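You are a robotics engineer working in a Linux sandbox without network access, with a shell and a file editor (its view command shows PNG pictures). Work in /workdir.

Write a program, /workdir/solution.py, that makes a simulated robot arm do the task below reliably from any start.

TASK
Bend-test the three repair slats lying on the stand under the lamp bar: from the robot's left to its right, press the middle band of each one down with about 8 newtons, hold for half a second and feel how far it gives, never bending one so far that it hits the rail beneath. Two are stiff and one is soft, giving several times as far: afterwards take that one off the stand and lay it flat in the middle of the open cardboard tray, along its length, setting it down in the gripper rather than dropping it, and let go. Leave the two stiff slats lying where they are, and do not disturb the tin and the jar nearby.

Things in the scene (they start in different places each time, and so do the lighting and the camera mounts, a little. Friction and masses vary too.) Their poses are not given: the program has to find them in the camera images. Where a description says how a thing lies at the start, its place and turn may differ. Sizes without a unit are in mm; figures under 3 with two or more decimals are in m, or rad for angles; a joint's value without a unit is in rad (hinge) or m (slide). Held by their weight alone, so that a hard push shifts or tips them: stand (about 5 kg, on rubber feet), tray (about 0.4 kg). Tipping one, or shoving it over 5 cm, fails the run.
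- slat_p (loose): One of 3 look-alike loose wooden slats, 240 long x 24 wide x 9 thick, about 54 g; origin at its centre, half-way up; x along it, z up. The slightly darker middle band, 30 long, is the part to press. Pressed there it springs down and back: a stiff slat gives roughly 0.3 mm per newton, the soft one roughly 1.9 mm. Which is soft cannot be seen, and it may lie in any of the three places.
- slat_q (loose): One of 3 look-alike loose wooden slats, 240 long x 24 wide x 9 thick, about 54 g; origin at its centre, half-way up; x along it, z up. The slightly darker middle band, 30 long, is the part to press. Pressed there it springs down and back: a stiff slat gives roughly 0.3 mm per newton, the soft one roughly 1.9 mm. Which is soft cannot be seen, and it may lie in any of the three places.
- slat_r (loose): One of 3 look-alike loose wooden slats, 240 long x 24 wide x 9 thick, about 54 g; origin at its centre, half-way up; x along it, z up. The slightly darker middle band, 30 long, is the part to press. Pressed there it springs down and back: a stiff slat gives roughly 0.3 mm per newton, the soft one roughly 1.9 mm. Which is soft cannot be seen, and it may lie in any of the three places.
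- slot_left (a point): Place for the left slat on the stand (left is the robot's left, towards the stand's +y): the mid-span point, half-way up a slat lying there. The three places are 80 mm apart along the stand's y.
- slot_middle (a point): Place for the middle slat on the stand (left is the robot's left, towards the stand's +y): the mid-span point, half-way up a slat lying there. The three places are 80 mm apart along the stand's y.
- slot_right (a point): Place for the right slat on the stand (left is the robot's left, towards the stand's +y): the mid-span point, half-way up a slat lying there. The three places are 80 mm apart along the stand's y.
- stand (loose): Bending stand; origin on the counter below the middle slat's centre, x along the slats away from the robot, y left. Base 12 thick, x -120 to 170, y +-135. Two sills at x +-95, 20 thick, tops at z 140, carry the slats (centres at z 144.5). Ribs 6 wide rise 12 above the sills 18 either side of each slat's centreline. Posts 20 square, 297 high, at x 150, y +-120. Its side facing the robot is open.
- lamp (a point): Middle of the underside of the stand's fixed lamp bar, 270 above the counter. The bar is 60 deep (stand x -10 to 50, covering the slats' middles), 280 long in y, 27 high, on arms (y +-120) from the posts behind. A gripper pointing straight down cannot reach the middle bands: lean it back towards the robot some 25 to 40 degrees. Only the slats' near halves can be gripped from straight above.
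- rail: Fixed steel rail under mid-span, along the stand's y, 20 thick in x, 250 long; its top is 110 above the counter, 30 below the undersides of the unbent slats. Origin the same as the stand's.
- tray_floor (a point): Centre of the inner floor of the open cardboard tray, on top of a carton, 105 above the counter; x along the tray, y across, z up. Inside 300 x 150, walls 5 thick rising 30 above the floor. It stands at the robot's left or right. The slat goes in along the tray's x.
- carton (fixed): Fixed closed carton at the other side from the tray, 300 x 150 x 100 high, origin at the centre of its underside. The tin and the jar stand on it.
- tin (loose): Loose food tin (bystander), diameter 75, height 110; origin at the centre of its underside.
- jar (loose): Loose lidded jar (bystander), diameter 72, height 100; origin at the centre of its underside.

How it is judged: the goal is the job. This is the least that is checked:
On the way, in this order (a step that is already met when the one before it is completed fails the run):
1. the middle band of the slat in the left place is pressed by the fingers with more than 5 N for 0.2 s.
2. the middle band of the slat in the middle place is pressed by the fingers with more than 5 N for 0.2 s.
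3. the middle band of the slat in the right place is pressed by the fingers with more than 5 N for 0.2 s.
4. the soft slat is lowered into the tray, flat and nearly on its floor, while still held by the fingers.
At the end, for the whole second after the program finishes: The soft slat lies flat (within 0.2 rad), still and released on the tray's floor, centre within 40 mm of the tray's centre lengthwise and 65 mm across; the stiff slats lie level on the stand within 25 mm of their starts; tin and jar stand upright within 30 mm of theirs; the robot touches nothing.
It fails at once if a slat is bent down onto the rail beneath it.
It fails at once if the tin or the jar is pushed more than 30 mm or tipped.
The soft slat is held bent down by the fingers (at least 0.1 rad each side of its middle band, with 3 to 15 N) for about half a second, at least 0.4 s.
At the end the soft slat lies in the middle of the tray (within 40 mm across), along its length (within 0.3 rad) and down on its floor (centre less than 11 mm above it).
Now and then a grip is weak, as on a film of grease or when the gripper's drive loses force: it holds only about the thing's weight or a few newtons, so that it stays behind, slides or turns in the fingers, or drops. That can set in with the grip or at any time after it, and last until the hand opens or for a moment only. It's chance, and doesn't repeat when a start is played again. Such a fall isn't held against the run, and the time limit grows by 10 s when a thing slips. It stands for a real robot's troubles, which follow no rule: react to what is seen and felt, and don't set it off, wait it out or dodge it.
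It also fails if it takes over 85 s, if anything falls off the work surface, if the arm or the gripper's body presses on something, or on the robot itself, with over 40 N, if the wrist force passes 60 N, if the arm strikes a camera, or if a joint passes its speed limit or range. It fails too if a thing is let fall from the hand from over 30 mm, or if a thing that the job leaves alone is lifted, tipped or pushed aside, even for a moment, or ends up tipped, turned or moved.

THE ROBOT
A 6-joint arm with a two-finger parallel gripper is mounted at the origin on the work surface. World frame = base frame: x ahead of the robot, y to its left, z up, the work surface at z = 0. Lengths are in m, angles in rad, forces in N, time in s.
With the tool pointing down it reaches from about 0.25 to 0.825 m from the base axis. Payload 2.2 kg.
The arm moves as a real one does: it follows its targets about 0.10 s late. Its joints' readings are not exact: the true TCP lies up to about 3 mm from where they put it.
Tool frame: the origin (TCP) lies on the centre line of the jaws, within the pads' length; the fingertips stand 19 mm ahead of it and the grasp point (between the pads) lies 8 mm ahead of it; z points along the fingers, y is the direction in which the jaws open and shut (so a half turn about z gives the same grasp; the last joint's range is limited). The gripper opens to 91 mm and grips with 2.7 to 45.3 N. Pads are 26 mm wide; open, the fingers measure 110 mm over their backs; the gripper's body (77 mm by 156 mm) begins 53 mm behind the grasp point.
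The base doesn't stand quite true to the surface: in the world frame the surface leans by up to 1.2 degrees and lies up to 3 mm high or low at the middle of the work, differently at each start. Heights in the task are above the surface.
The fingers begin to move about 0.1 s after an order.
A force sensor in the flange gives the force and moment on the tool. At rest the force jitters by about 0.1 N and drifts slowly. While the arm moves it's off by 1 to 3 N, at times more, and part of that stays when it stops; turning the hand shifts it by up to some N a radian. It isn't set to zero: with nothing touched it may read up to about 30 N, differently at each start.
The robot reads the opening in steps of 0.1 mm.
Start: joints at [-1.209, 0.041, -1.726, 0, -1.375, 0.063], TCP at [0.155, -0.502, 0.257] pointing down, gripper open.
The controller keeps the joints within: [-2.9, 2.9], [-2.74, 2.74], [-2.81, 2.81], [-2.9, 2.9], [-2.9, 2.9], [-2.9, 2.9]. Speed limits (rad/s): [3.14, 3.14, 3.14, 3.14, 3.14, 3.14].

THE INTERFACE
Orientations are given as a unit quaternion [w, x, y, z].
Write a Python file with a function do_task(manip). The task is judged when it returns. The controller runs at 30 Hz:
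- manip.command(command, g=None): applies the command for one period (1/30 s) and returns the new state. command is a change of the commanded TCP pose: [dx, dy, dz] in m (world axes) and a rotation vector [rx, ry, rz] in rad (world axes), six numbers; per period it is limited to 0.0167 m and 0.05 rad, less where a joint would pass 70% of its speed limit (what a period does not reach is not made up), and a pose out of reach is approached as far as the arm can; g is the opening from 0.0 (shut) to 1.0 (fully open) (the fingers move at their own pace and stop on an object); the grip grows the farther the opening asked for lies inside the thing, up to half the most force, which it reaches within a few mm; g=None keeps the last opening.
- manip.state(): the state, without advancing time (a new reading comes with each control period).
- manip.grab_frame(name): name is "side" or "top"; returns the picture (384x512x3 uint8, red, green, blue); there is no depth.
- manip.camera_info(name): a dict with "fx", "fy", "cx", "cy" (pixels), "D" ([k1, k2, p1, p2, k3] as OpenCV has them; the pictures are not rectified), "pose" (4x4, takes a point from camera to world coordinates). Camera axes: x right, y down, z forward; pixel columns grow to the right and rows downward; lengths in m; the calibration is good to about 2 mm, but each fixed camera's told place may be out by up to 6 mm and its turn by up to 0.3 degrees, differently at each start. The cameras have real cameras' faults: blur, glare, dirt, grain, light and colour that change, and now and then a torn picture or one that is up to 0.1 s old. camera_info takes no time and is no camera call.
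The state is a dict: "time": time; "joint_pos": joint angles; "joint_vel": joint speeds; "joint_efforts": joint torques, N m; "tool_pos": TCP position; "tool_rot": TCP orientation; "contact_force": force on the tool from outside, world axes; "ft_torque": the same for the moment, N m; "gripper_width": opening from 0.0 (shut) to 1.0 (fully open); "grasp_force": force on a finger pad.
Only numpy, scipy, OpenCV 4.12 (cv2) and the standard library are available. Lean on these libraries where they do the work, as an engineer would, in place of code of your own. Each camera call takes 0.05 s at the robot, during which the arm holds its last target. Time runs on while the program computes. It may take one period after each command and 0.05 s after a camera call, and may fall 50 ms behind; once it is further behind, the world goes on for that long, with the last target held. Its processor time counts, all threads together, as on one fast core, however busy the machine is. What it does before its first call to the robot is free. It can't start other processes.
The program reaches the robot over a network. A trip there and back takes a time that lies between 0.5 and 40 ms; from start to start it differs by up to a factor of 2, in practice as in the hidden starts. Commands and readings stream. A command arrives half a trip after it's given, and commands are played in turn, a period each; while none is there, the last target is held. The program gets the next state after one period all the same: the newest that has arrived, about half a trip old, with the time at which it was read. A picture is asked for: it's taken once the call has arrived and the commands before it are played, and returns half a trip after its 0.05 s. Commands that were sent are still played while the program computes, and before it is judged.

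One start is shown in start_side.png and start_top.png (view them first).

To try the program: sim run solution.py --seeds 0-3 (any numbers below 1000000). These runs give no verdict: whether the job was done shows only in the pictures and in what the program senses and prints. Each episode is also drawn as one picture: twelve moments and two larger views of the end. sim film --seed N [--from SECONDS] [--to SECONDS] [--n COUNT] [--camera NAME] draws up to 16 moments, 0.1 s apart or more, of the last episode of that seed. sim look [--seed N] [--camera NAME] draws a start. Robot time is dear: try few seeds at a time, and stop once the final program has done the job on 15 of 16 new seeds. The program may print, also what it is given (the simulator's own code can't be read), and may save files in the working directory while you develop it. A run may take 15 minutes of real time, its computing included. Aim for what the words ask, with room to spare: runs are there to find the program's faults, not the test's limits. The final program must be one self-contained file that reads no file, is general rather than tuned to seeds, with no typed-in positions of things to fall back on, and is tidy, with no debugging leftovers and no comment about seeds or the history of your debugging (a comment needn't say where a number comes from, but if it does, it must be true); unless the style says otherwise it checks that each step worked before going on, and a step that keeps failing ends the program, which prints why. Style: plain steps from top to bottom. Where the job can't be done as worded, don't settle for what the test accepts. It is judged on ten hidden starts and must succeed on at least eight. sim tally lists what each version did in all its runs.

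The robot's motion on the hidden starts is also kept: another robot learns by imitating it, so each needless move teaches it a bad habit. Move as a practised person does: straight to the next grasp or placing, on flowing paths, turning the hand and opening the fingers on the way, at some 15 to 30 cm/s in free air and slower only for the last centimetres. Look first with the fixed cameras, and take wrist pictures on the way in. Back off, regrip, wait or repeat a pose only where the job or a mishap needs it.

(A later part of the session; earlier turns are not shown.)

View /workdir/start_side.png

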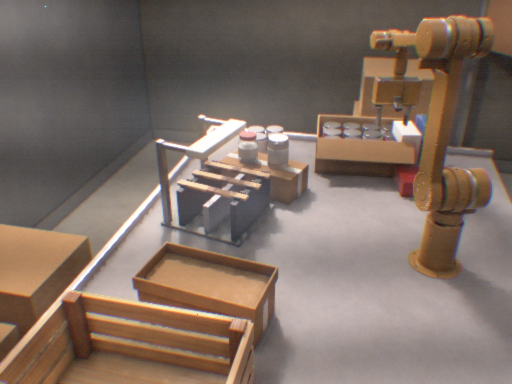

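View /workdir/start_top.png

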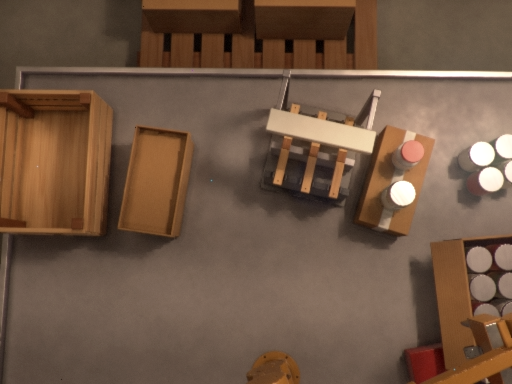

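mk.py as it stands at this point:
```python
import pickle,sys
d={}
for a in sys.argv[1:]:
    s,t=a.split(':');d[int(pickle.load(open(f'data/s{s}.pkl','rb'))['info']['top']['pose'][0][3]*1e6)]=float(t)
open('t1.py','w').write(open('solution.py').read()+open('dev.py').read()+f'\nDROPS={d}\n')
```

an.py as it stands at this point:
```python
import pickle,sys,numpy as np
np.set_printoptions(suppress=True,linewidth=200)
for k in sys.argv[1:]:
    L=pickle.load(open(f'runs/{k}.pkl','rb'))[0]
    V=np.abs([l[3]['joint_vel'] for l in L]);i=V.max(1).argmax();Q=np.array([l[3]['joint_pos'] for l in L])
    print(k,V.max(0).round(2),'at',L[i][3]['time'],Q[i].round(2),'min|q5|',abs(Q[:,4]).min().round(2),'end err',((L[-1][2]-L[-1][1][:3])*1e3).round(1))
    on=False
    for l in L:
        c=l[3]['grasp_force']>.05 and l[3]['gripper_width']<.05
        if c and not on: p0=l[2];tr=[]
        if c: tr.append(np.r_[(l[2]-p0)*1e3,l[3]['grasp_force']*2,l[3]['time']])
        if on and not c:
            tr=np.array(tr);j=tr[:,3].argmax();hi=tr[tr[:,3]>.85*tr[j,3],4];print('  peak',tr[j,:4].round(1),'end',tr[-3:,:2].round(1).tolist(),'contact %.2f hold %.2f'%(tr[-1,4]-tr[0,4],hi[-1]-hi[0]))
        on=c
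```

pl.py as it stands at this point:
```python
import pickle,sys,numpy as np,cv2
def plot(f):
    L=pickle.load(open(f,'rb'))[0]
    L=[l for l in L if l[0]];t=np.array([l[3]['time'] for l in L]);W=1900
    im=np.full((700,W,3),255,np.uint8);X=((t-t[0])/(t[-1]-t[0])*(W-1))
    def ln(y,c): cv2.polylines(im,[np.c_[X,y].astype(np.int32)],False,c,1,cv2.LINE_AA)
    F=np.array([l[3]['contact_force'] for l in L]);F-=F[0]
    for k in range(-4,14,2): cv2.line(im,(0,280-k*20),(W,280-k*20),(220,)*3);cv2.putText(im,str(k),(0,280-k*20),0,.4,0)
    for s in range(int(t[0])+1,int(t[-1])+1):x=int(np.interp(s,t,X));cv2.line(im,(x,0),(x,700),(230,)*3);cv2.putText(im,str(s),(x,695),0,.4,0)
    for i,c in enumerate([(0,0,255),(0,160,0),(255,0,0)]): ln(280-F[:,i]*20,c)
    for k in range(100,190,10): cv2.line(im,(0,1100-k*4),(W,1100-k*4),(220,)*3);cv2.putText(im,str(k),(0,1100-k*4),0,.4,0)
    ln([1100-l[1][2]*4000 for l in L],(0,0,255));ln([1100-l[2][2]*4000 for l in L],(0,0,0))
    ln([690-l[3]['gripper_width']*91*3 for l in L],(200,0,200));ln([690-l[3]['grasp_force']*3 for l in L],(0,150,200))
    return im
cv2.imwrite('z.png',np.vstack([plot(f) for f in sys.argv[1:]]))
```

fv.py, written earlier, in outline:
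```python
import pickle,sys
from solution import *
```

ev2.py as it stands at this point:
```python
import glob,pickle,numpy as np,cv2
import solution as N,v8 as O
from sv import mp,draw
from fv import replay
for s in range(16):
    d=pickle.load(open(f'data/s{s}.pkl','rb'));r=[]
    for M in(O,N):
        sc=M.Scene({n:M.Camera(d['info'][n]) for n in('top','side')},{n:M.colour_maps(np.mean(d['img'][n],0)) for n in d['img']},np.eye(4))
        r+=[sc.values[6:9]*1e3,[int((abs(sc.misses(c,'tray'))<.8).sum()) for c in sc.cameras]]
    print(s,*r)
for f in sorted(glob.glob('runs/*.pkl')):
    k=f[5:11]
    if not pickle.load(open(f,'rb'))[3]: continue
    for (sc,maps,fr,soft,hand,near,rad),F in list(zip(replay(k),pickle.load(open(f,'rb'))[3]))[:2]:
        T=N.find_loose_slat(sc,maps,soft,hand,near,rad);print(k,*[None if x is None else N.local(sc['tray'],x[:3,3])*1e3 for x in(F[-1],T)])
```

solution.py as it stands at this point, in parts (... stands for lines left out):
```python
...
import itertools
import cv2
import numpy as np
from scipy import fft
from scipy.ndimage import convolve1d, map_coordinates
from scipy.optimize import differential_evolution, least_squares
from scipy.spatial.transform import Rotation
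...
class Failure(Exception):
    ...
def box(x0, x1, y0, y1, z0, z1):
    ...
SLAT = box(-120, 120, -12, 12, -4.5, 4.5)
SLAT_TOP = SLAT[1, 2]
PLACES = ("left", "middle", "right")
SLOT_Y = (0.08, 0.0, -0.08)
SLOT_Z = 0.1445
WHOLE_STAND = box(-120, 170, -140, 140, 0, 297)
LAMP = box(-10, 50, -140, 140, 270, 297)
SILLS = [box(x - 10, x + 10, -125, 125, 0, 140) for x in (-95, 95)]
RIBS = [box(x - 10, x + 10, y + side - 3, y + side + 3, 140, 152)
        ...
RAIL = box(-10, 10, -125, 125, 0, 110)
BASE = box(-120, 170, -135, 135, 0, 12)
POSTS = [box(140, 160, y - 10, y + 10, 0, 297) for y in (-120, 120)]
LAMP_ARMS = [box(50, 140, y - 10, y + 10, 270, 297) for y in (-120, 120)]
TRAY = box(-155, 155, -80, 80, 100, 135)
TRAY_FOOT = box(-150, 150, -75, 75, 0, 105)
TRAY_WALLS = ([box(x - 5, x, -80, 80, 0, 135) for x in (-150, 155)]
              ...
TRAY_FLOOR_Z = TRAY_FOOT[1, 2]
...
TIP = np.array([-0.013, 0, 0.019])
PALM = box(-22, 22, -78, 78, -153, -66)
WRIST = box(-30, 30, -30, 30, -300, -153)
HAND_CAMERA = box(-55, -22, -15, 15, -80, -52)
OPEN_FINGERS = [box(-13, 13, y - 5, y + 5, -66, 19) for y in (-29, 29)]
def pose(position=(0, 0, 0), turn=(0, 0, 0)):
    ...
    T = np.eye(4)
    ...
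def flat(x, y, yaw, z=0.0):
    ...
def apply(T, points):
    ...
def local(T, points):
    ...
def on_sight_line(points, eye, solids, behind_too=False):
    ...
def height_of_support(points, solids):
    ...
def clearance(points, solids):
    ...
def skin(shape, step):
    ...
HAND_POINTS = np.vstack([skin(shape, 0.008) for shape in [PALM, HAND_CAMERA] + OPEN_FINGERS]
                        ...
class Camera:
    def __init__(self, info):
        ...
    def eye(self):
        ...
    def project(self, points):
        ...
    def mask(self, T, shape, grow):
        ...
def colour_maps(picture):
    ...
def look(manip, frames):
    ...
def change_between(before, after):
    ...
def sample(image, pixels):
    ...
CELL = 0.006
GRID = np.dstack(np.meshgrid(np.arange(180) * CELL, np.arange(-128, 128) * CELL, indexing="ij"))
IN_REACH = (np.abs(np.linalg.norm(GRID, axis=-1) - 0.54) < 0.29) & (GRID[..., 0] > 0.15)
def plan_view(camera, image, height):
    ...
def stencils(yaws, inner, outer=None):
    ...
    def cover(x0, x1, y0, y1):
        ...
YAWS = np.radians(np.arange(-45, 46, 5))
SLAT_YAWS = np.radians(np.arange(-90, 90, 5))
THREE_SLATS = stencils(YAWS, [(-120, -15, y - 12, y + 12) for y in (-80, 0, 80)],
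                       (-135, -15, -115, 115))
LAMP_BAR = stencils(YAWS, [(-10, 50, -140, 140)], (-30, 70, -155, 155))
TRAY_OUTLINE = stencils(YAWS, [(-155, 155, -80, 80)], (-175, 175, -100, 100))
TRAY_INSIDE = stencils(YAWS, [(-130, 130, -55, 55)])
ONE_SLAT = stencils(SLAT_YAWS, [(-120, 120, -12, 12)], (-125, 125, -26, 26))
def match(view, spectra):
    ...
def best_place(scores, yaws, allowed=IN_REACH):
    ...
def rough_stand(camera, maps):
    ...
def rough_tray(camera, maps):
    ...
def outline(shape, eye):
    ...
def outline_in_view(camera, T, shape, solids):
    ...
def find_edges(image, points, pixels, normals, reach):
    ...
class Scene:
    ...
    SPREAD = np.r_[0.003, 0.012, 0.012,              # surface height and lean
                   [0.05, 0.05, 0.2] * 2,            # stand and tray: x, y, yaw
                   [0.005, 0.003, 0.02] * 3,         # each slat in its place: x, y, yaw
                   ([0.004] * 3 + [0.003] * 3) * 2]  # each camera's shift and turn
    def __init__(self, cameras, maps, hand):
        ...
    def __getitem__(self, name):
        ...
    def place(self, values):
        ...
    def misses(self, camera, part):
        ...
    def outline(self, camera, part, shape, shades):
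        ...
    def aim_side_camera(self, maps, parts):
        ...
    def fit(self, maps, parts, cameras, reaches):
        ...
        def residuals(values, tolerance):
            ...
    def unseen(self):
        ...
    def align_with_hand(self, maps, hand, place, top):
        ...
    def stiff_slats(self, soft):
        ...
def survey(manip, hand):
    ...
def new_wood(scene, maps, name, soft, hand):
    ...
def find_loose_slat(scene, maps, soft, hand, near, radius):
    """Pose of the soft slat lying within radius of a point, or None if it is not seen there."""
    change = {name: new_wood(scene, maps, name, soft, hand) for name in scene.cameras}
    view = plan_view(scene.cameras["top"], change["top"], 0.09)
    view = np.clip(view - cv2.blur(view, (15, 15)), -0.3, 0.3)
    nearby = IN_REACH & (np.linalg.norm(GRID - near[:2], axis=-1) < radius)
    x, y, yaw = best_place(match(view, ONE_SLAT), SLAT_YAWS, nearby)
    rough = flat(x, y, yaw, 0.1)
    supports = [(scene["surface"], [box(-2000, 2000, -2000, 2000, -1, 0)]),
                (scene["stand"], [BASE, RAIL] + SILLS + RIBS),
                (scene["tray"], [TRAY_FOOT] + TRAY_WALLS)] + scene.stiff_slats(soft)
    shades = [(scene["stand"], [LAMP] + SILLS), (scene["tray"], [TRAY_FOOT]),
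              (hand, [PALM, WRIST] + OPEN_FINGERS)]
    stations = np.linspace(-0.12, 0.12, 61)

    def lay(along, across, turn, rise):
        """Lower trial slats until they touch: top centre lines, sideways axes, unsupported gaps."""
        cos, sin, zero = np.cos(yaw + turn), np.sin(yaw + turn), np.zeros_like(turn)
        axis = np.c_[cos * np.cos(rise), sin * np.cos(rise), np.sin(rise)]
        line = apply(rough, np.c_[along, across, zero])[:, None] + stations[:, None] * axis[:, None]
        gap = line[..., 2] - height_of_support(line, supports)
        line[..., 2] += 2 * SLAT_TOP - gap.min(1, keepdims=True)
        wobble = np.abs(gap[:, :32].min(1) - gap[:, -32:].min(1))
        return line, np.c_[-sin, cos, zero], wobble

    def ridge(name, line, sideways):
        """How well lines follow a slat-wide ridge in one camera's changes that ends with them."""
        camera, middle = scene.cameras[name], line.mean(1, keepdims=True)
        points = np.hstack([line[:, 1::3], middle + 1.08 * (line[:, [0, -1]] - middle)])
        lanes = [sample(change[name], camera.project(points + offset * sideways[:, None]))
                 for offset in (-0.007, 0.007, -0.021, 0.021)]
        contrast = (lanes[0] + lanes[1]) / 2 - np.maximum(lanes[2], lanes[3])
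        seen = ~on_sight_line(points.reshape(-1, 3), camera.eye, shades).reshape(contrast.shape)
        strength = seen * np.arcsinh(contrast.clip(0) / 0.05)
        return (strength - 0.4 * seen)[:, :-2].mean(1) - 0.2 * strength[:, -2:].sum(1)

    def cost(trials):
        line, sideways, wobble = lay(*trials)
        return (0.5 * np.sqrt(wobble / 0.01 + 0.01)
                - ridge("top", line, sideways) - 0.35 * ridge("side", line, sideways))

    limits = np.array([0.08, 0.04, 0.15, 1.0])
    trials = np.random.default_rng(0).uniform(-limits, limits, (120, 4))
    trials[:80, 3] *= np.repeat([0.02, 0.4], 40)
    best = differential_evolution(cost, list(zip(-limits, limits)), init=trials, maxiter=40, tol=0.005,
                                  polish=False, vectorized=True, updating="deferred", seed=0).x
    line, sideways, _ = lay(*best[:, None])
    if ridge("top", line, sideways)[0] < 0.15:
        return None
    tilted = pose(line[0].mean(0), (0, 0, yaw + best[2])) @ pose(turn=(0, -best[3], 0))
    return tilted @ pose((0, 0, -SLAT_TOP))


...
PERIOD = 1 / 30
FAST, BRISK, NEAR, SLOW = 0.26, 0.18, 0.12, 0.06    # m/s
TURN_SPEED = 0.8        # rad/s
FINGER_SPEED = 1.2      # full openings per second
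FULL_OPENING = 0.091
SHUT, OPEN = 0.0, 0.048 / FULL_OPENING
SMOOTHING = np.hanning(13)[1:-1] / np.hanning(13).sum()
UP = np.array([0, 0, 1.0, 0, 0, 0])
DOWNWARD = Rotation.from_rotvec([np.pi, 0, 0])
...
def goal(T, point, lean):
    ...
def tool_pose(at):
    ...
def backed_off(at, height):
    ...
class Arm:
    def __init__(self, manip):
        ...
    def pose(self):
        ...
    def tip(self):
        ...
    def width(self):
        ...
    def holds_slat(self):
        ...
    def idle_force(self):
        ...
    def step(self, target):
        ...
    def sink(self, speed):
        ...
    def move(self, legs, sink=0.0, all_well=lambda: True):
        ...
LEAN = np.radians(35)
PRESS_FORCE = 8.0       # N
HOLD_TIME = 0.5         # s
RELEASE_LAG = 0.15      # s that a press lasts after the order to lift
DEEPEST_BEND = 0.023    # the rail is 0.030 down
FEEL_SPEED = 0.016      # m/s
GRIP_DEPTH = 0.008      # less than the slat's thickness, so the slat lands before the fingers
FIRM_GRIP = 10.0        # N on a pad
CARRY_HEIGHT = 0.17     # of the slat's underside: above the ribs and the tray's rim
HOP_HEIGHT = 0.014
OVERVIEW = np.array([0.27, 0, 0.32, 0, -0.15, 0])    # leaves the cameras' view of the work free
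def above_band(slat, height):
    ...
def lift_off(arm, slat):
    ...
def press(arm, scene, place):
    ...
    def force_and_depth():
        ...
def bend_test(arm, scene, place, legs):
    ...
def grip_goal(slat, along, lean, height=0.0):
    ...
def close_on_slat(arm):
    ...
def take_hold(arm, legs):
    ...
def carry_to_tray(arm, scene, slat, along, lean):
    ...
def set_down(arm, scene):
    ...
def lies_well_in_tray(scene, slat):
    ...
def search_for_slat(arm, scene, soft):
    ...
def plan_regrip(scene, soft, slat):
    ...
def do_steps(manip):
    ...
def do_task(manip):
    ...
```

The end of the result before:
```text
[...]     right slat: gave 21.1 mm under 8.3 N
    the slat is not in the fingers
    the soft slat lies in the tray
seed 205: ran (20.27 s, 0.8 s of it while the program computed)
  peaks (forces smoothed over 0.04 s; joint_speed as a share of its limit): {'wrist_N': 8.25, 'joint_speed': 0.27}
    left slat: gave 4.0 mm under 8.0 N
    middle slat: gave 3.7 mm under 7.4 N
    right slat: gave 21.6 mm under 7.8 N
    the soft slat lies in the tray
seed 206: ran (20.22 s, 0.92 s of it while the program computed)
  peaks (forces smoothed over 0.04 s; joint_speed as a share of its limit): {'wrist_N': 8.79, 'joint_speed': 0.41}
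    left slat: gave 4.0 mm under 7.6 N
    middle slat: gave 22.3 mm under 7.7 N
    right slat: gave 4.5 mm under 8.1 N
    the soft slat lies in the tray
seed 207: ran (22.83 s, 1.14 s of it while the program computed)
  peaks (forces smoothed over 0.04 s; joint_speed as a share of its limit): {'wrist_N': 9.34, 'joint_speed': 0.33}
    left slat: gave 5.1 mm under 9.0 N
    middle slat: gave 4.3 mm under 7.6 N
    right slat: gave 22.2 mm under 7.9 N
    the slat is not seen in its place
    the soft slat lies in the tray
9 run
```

```bash
cd /workdir; python3 mk.py; sim run t1.py --seeds 200,207 | tee l.txt; K=$(grep -oP 'key \K\d+' l.txt); python3 fv.py $K; python3 an.py $K; python3 pl.py $(for k in $K; do echo runs/$k.pkl; done); sim film --seed 204 --from 12 --to 21 --n 16
```

View /workdir/z2.png

View /workdir/z.png

```text
seed 200: ran (20.77 s, 0.97 s of it while the program computed)
  peaks (forces smoothed over 0.04 s; joint_speed as a share of its limit): {'wrist_N': 11.94, 'joint_speed': 0.26}
  printed:
    left slat: gave 20.9 mm under 7.8 N
      shift [-0.3 -0.2  4.3] middle slat: gave 4.2 mm under 7.8 N
      shift [0.5 2.2 0.8] right slat: gave 3.8 mm under 7.4 N
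      shift [ 0.  -0.4  0.1] the left slat is the soft one
    carry at 14.1 [0.    0.611]
    found: tray [ -0.  -6. 110.] stand [-240.  295.  110.] dir [ 1.   -0.06  0.  ]
    the soft slat lies in the tray
    key 305544
seed 207: ran (22.71 s, 0.82 s of it while the program computed)
  peaks (forces smoothed over 0.04 s; joint_speed as a share of its limit): {'wrist_N': 9.23, 'joint_speed': 0.33}
  printed:
    left slat: gave 5.1 mm under 8.6 N
      shift [-1.6  4.7  4.5] middle slat: gave 3.5 mm under 7.3 N
      shift [ 0.7  0.  -0. ] right slat: gave 22.3 mm under 7.7 N
      shift [-0.5  0.6 -0. ] the right slat is the soft one
    carry at 12.6 [0.    0.611]
    the slat is not seen in its place
    found: tray [  2.  -3. 110.] stand [-330.  337.  110.] dir [ 1.    0.02 -0.  ]
    the soft slat lies in the tray
    key 350102
seed 200 drawn, picture: /workdir/pics/film_63_200.png
seed 207 drawn, picture: /workdir/pics/film_63_207.png
2 run
305544 1.07 [ -0.  -6. 110.]
350102 1.55 None
350102 0.84 [  2.  -3. 110.]
305544 [0.81 0.58 0.51 0.29 0.51 0.53] at 2.2417 [-0.38 -0.54 -2.17 -0.12 -1.25  0.45] min|q5| 0.5 end err [ 1.8 -2.2 -1.5]
  peak [ -0.4  -0.3 -19.9   7.5] end [[-2.3, -1.9], [-2.6, -2.2], [-2.9, -2.7]] contact 1.54 hold 0.91
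  peak [ 1.4  0.5 -3.5  7.4] end [[0.9, 0.3], [0.6, 0.1], [0.0, -0.2]] contact 1.23 hold 0.83
  peak [ 1.3  0.1 -3.1  7.1] end [[0.8, -0.0], [0.4, -0.2], [-0.2, -0.4]] contact 1.35 hold 0.95
350102 [0.96 0.56 0.46 0.44 0.59 1.03] at 20.4083 [ 0.47 -0.82 -2.22 -0.11 -1.53  0.48] min|q5| 0.43 end err [-0.   1.9  2.4]
  peak [ 0.3 -0.  -4.1  9. ] end [[-0.4, -0.3], [-0.9, -0.5], [-1.7, -0.7]] contact 1.12 hold 0.72
  peak [ 1.4 -0.1 -2.9  7.2] end [[0.8, -0.3], [0.5, -0.3], [-0.2, -0.4]] contact 1.26 hold 0.83
  peak [  2.2  -0.9 -21.7   8.3] end [[-1.0, -1.0], [-1.2, -0.9], [-1.3, -0.8]] contact 1.66 hold 0.86
picture: /workdir/pics/part_1_204.png
```

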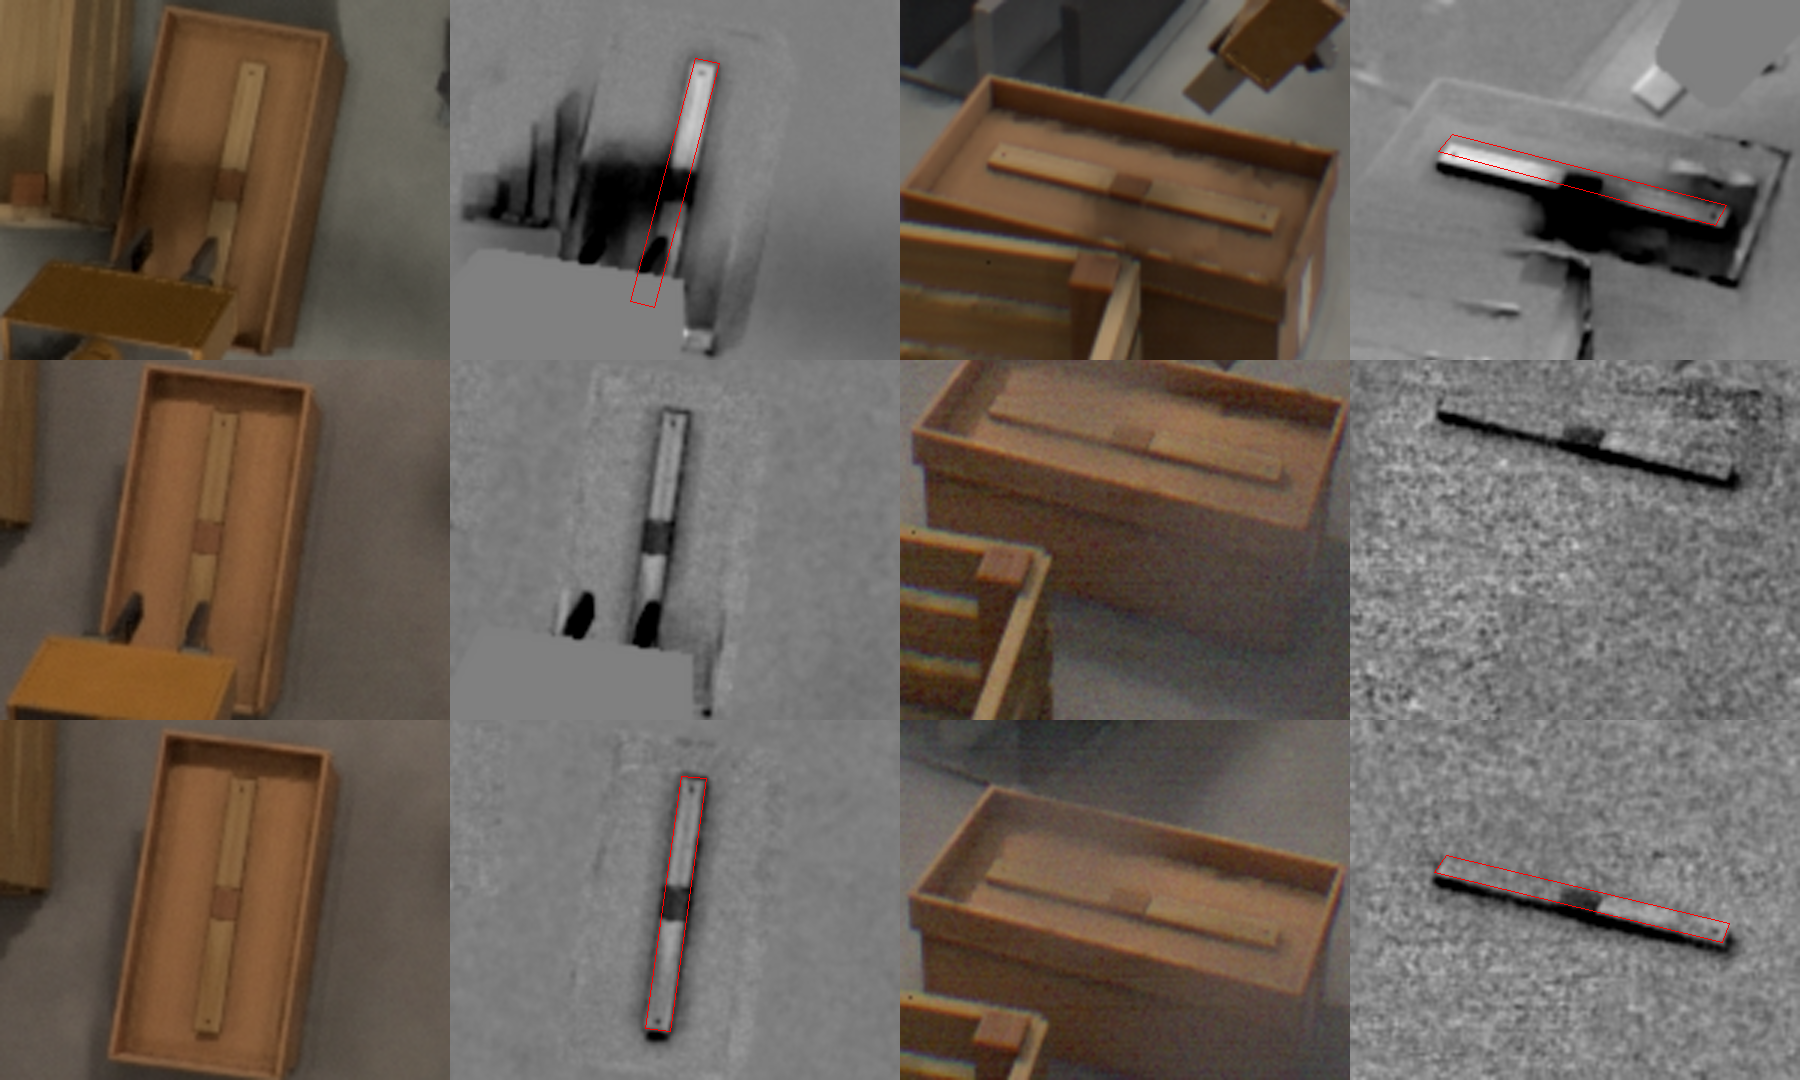

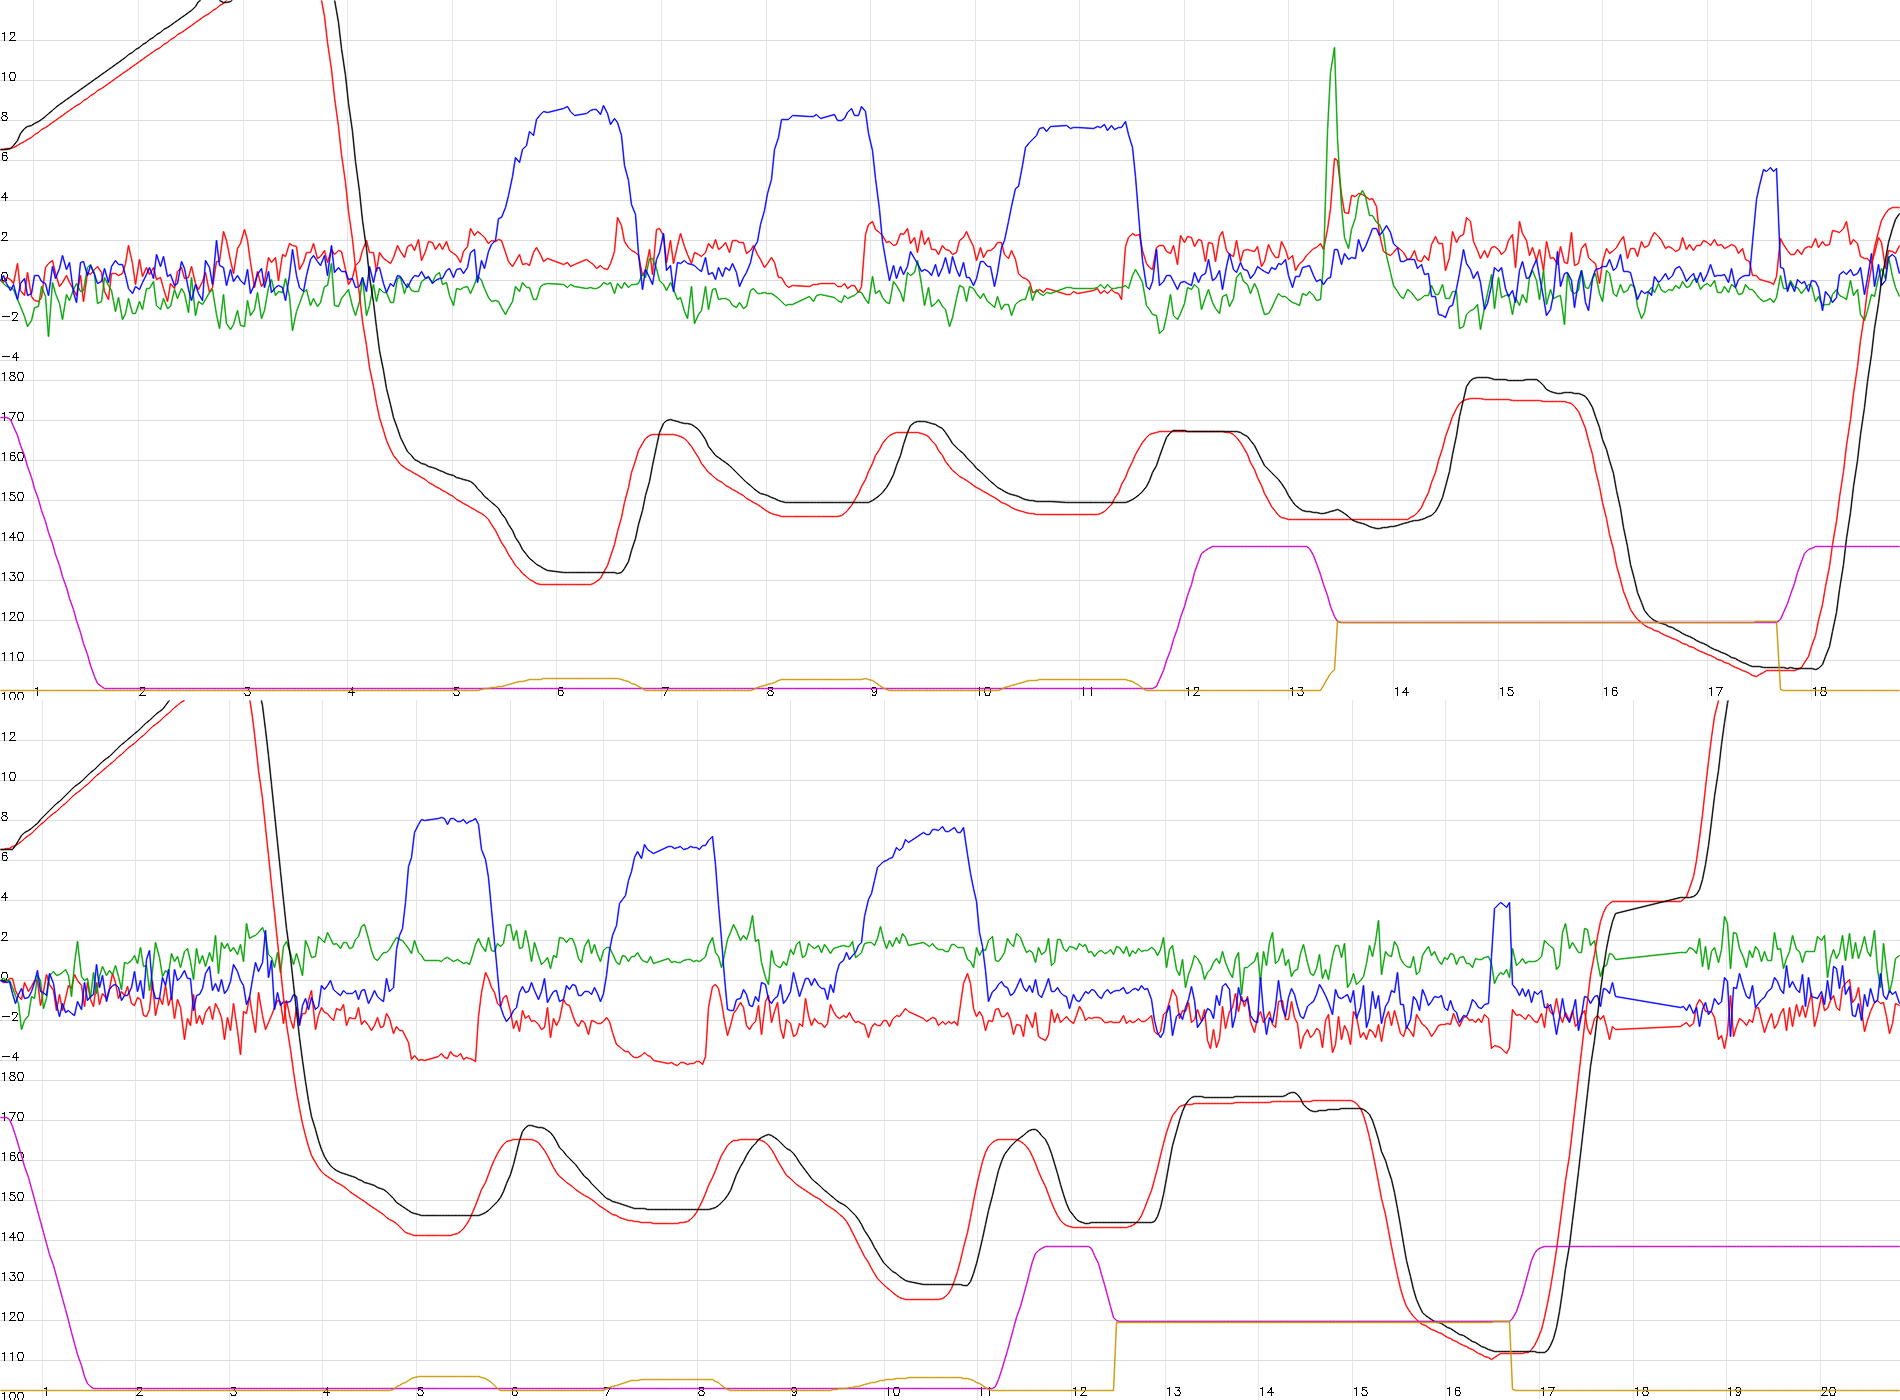

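```bash
cd /workdir; python3 - <<'E'
t=open('solution.py').read()
def rep(a,b):
    global t
    assert t.count(a)==1,a
    t=t.replace(a,b)
rep('''        lanes = [sample(change[name], camera.project(points + offset * sideways[:, None]))
                 for offset in (-0.007, 0.007, -0.021, 0.021)]
        contrast = (lanes[0] + lanes[1]) / 2 - np.maximum(lanes[2], lanes[3])
''','''        one_side, inside, other_side = (
            sum(sample(change[name], camera.project(points + y * sideways[:, None])) for y in lanes) / 2
            for lanes in ((-0.019, -0.014), (-0.006, 0.006), (0.014, 0.019)))
        contrast = inside - np.maximum(one_side, other_side)
''')
open('solution.py','w').write(t)
open('dbg.py','w').write(t.replace('    if ridge("top", line, sideways)[0] < 0.15:','    print("  score %.2f"%ridge("top", line, sideways)[0],end=" ")\n    if ridge("top", line, sideways)[0] < 0.15:'))
E
cat > ev3.py <<'E'
import glob,pickle,numpy as np
import dbg as N, sv
from fv import replay
for f in sorted(glob.glob('runs/*.pkl')):
    k=f[5:11];D=pickle.load(open(f,'rb'))
    for (sc,maps,fr,soft,hand,near,rad),F in list(zip(replay(k),D[3]))[:2]:
        T=N.find_loose_slat(sc,maps,soft,hand,near,rad);print(k,*[None if x is None else N.local(sc['tray'],x[:3,3])*1e3 for x in(F[-1],T)])
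    if D[3]:
        T=N.find_loose_slat(sc,sv.mp(D[1][6:8]),soft,sc.start_hand,sc['tray'][:3,3],.08);print('   EMPTY TRAY',N.lies_well_in_tray(sc,T))
E
OMP_NUM_THREADS=1 OPENBLAS_NUM_THREADS=1 python3 ev3.py; python3 sv.py 305544
```

View /workdir/z2.png

```text
  score 0.85 305544 [ -0.1  -6.2 109.5] [  2.6  -9.9 109.5]
  score 0.20    EMPTY TRAY False
  score 0.82 320311 [ 38.6   0.1 134.1] [ -3.5   5.4 109.5]
  score 1.61 320311 [-31.7   2.1 124.5] [ -5.1   5.1 109.5]
  score -0.38    EMPTY TRAY False
  score 1.34 332380 [ -2.    1.7 109.5] [ -2.9   4.  109.5]
  score -0.16    EMPTY TRAY False
  score 1.47 336197 [ 117.  -264.2  144.5] [ 112.5 -268.7  144.5]
  score -0.31    EMPTY TRAY False
  score 1.25 339302 [ 174.9 -312.4  144.5] [ 106.3 -333.7  144.3]
  score 0.86 339302 [ -2.8  -1.4 109.5] [ -1.9  -2.3 109.5]
  score -0.04    EMPTY TRAY False
  score 1.48 341021 [  5.1 -16.8 109.5] [  3.6 -17.5 109.5]
  score 0.95 341021 [ -0.3   1.5 109.5] [ -1.6   0.  109.5]
  score -0.02    EMPTY TRAY False
  score 1.61 344261 [185.4 324.8 153.5] [182.4 324.  153.5]
  score 1.10 344261 [  0.3   3.7 109.5] [ -0.1   5.7 109.5]
  score 1.28    EMPTY TRAY False
  score 0.62 350102 None [ -6.9   0.5 109.5]
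  score 1.12 350102 [  1.8  -2.6 109.5] [  2.1  -2.6 109.5]
  score -0.12    EMPTY TRAY False
  score 2.55 350501 [ 44.  169.3   4.5] [ 40.7 169.2   4.5]
  score 1.48 350501 [ -1.6   1.1 109.5] [ -1.4   0.5 109.5]
  score 1.04    EMPTY TRAY False
  score 1.62 356862 [46.9 92.5  4.5] [43.5 88.9  4.5]
  score -0.16    EMPTY TRAY False
  score 0.99 364691 None [ -1.   -0.8 109.5]
  score 1.99 364691 None [ -0.3  -0.8 109.5]
  score 0.16    EMPTY TRAY False
  score 1.54 374459 [ 120.  -330.4  144.5] [ 120.8 -330.3  144.5]
  score 0.97 374459 [  3.7  -0.6 109.5] [  3.8  -2.1 109.5]
  score 0.07    EMPTY TRAY False
  score 1.31 374974 [ -1.9   4.1 109.5] [ -1.4   4.2 109.5]
  score 0.86 374974 [-28.8  53.8 109.5] [ -1.3  -0.5 109.5]
  score -0.17    EMPTY TRAY False
[  -1.7    3.7   -3.7  615.2   45.8 -248.1  455.4  397.3 -131.9    1.8    0.1    1.2   -3.5   -0.6    1.1   -3.5   -0.2   -3.8    0.8   -1.    -0.3    0.4    1.     0.     0.7   -1.8   -2.1    1.4    0.5    0.1]
[   2.4    4.3   -7.5  615.7   45.6 -246.9  455.6  396.4 -131.9    1.6   -0.2    0.4   -3.9   -0.7    0.5   -3.7   -0.2   -4.8    1.3   -0.8   -2.5    0.8    0.9   -0.3    0.5   -3.9   -3.     2.8    0.6    0.5]
[   3.     3.    -5.9  615.9   47.6 -247.2  456.1  398.6 -131.5    1.8   -0.1    0.8   -3.7   -0.6    1.    -3.6   -0.1   -4.2   -0.    -1.2   -2.4    1.     0.2   -0.3    0.    -3.1   -3.6    2.9    0.1   -0.1]
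[   3.4    1.    -4.1  615.5   46.9 -247.8  456.1  397.8 -131.3    2.    -0.1    1.4   -3.6   -0.6    2.    -3.4    0.    -3.3    0.5   -1.1   -1.8    1.1    0.1   -0.3    0.2   -2.6   -3.3    3.4   -0.2   -0.8]
```

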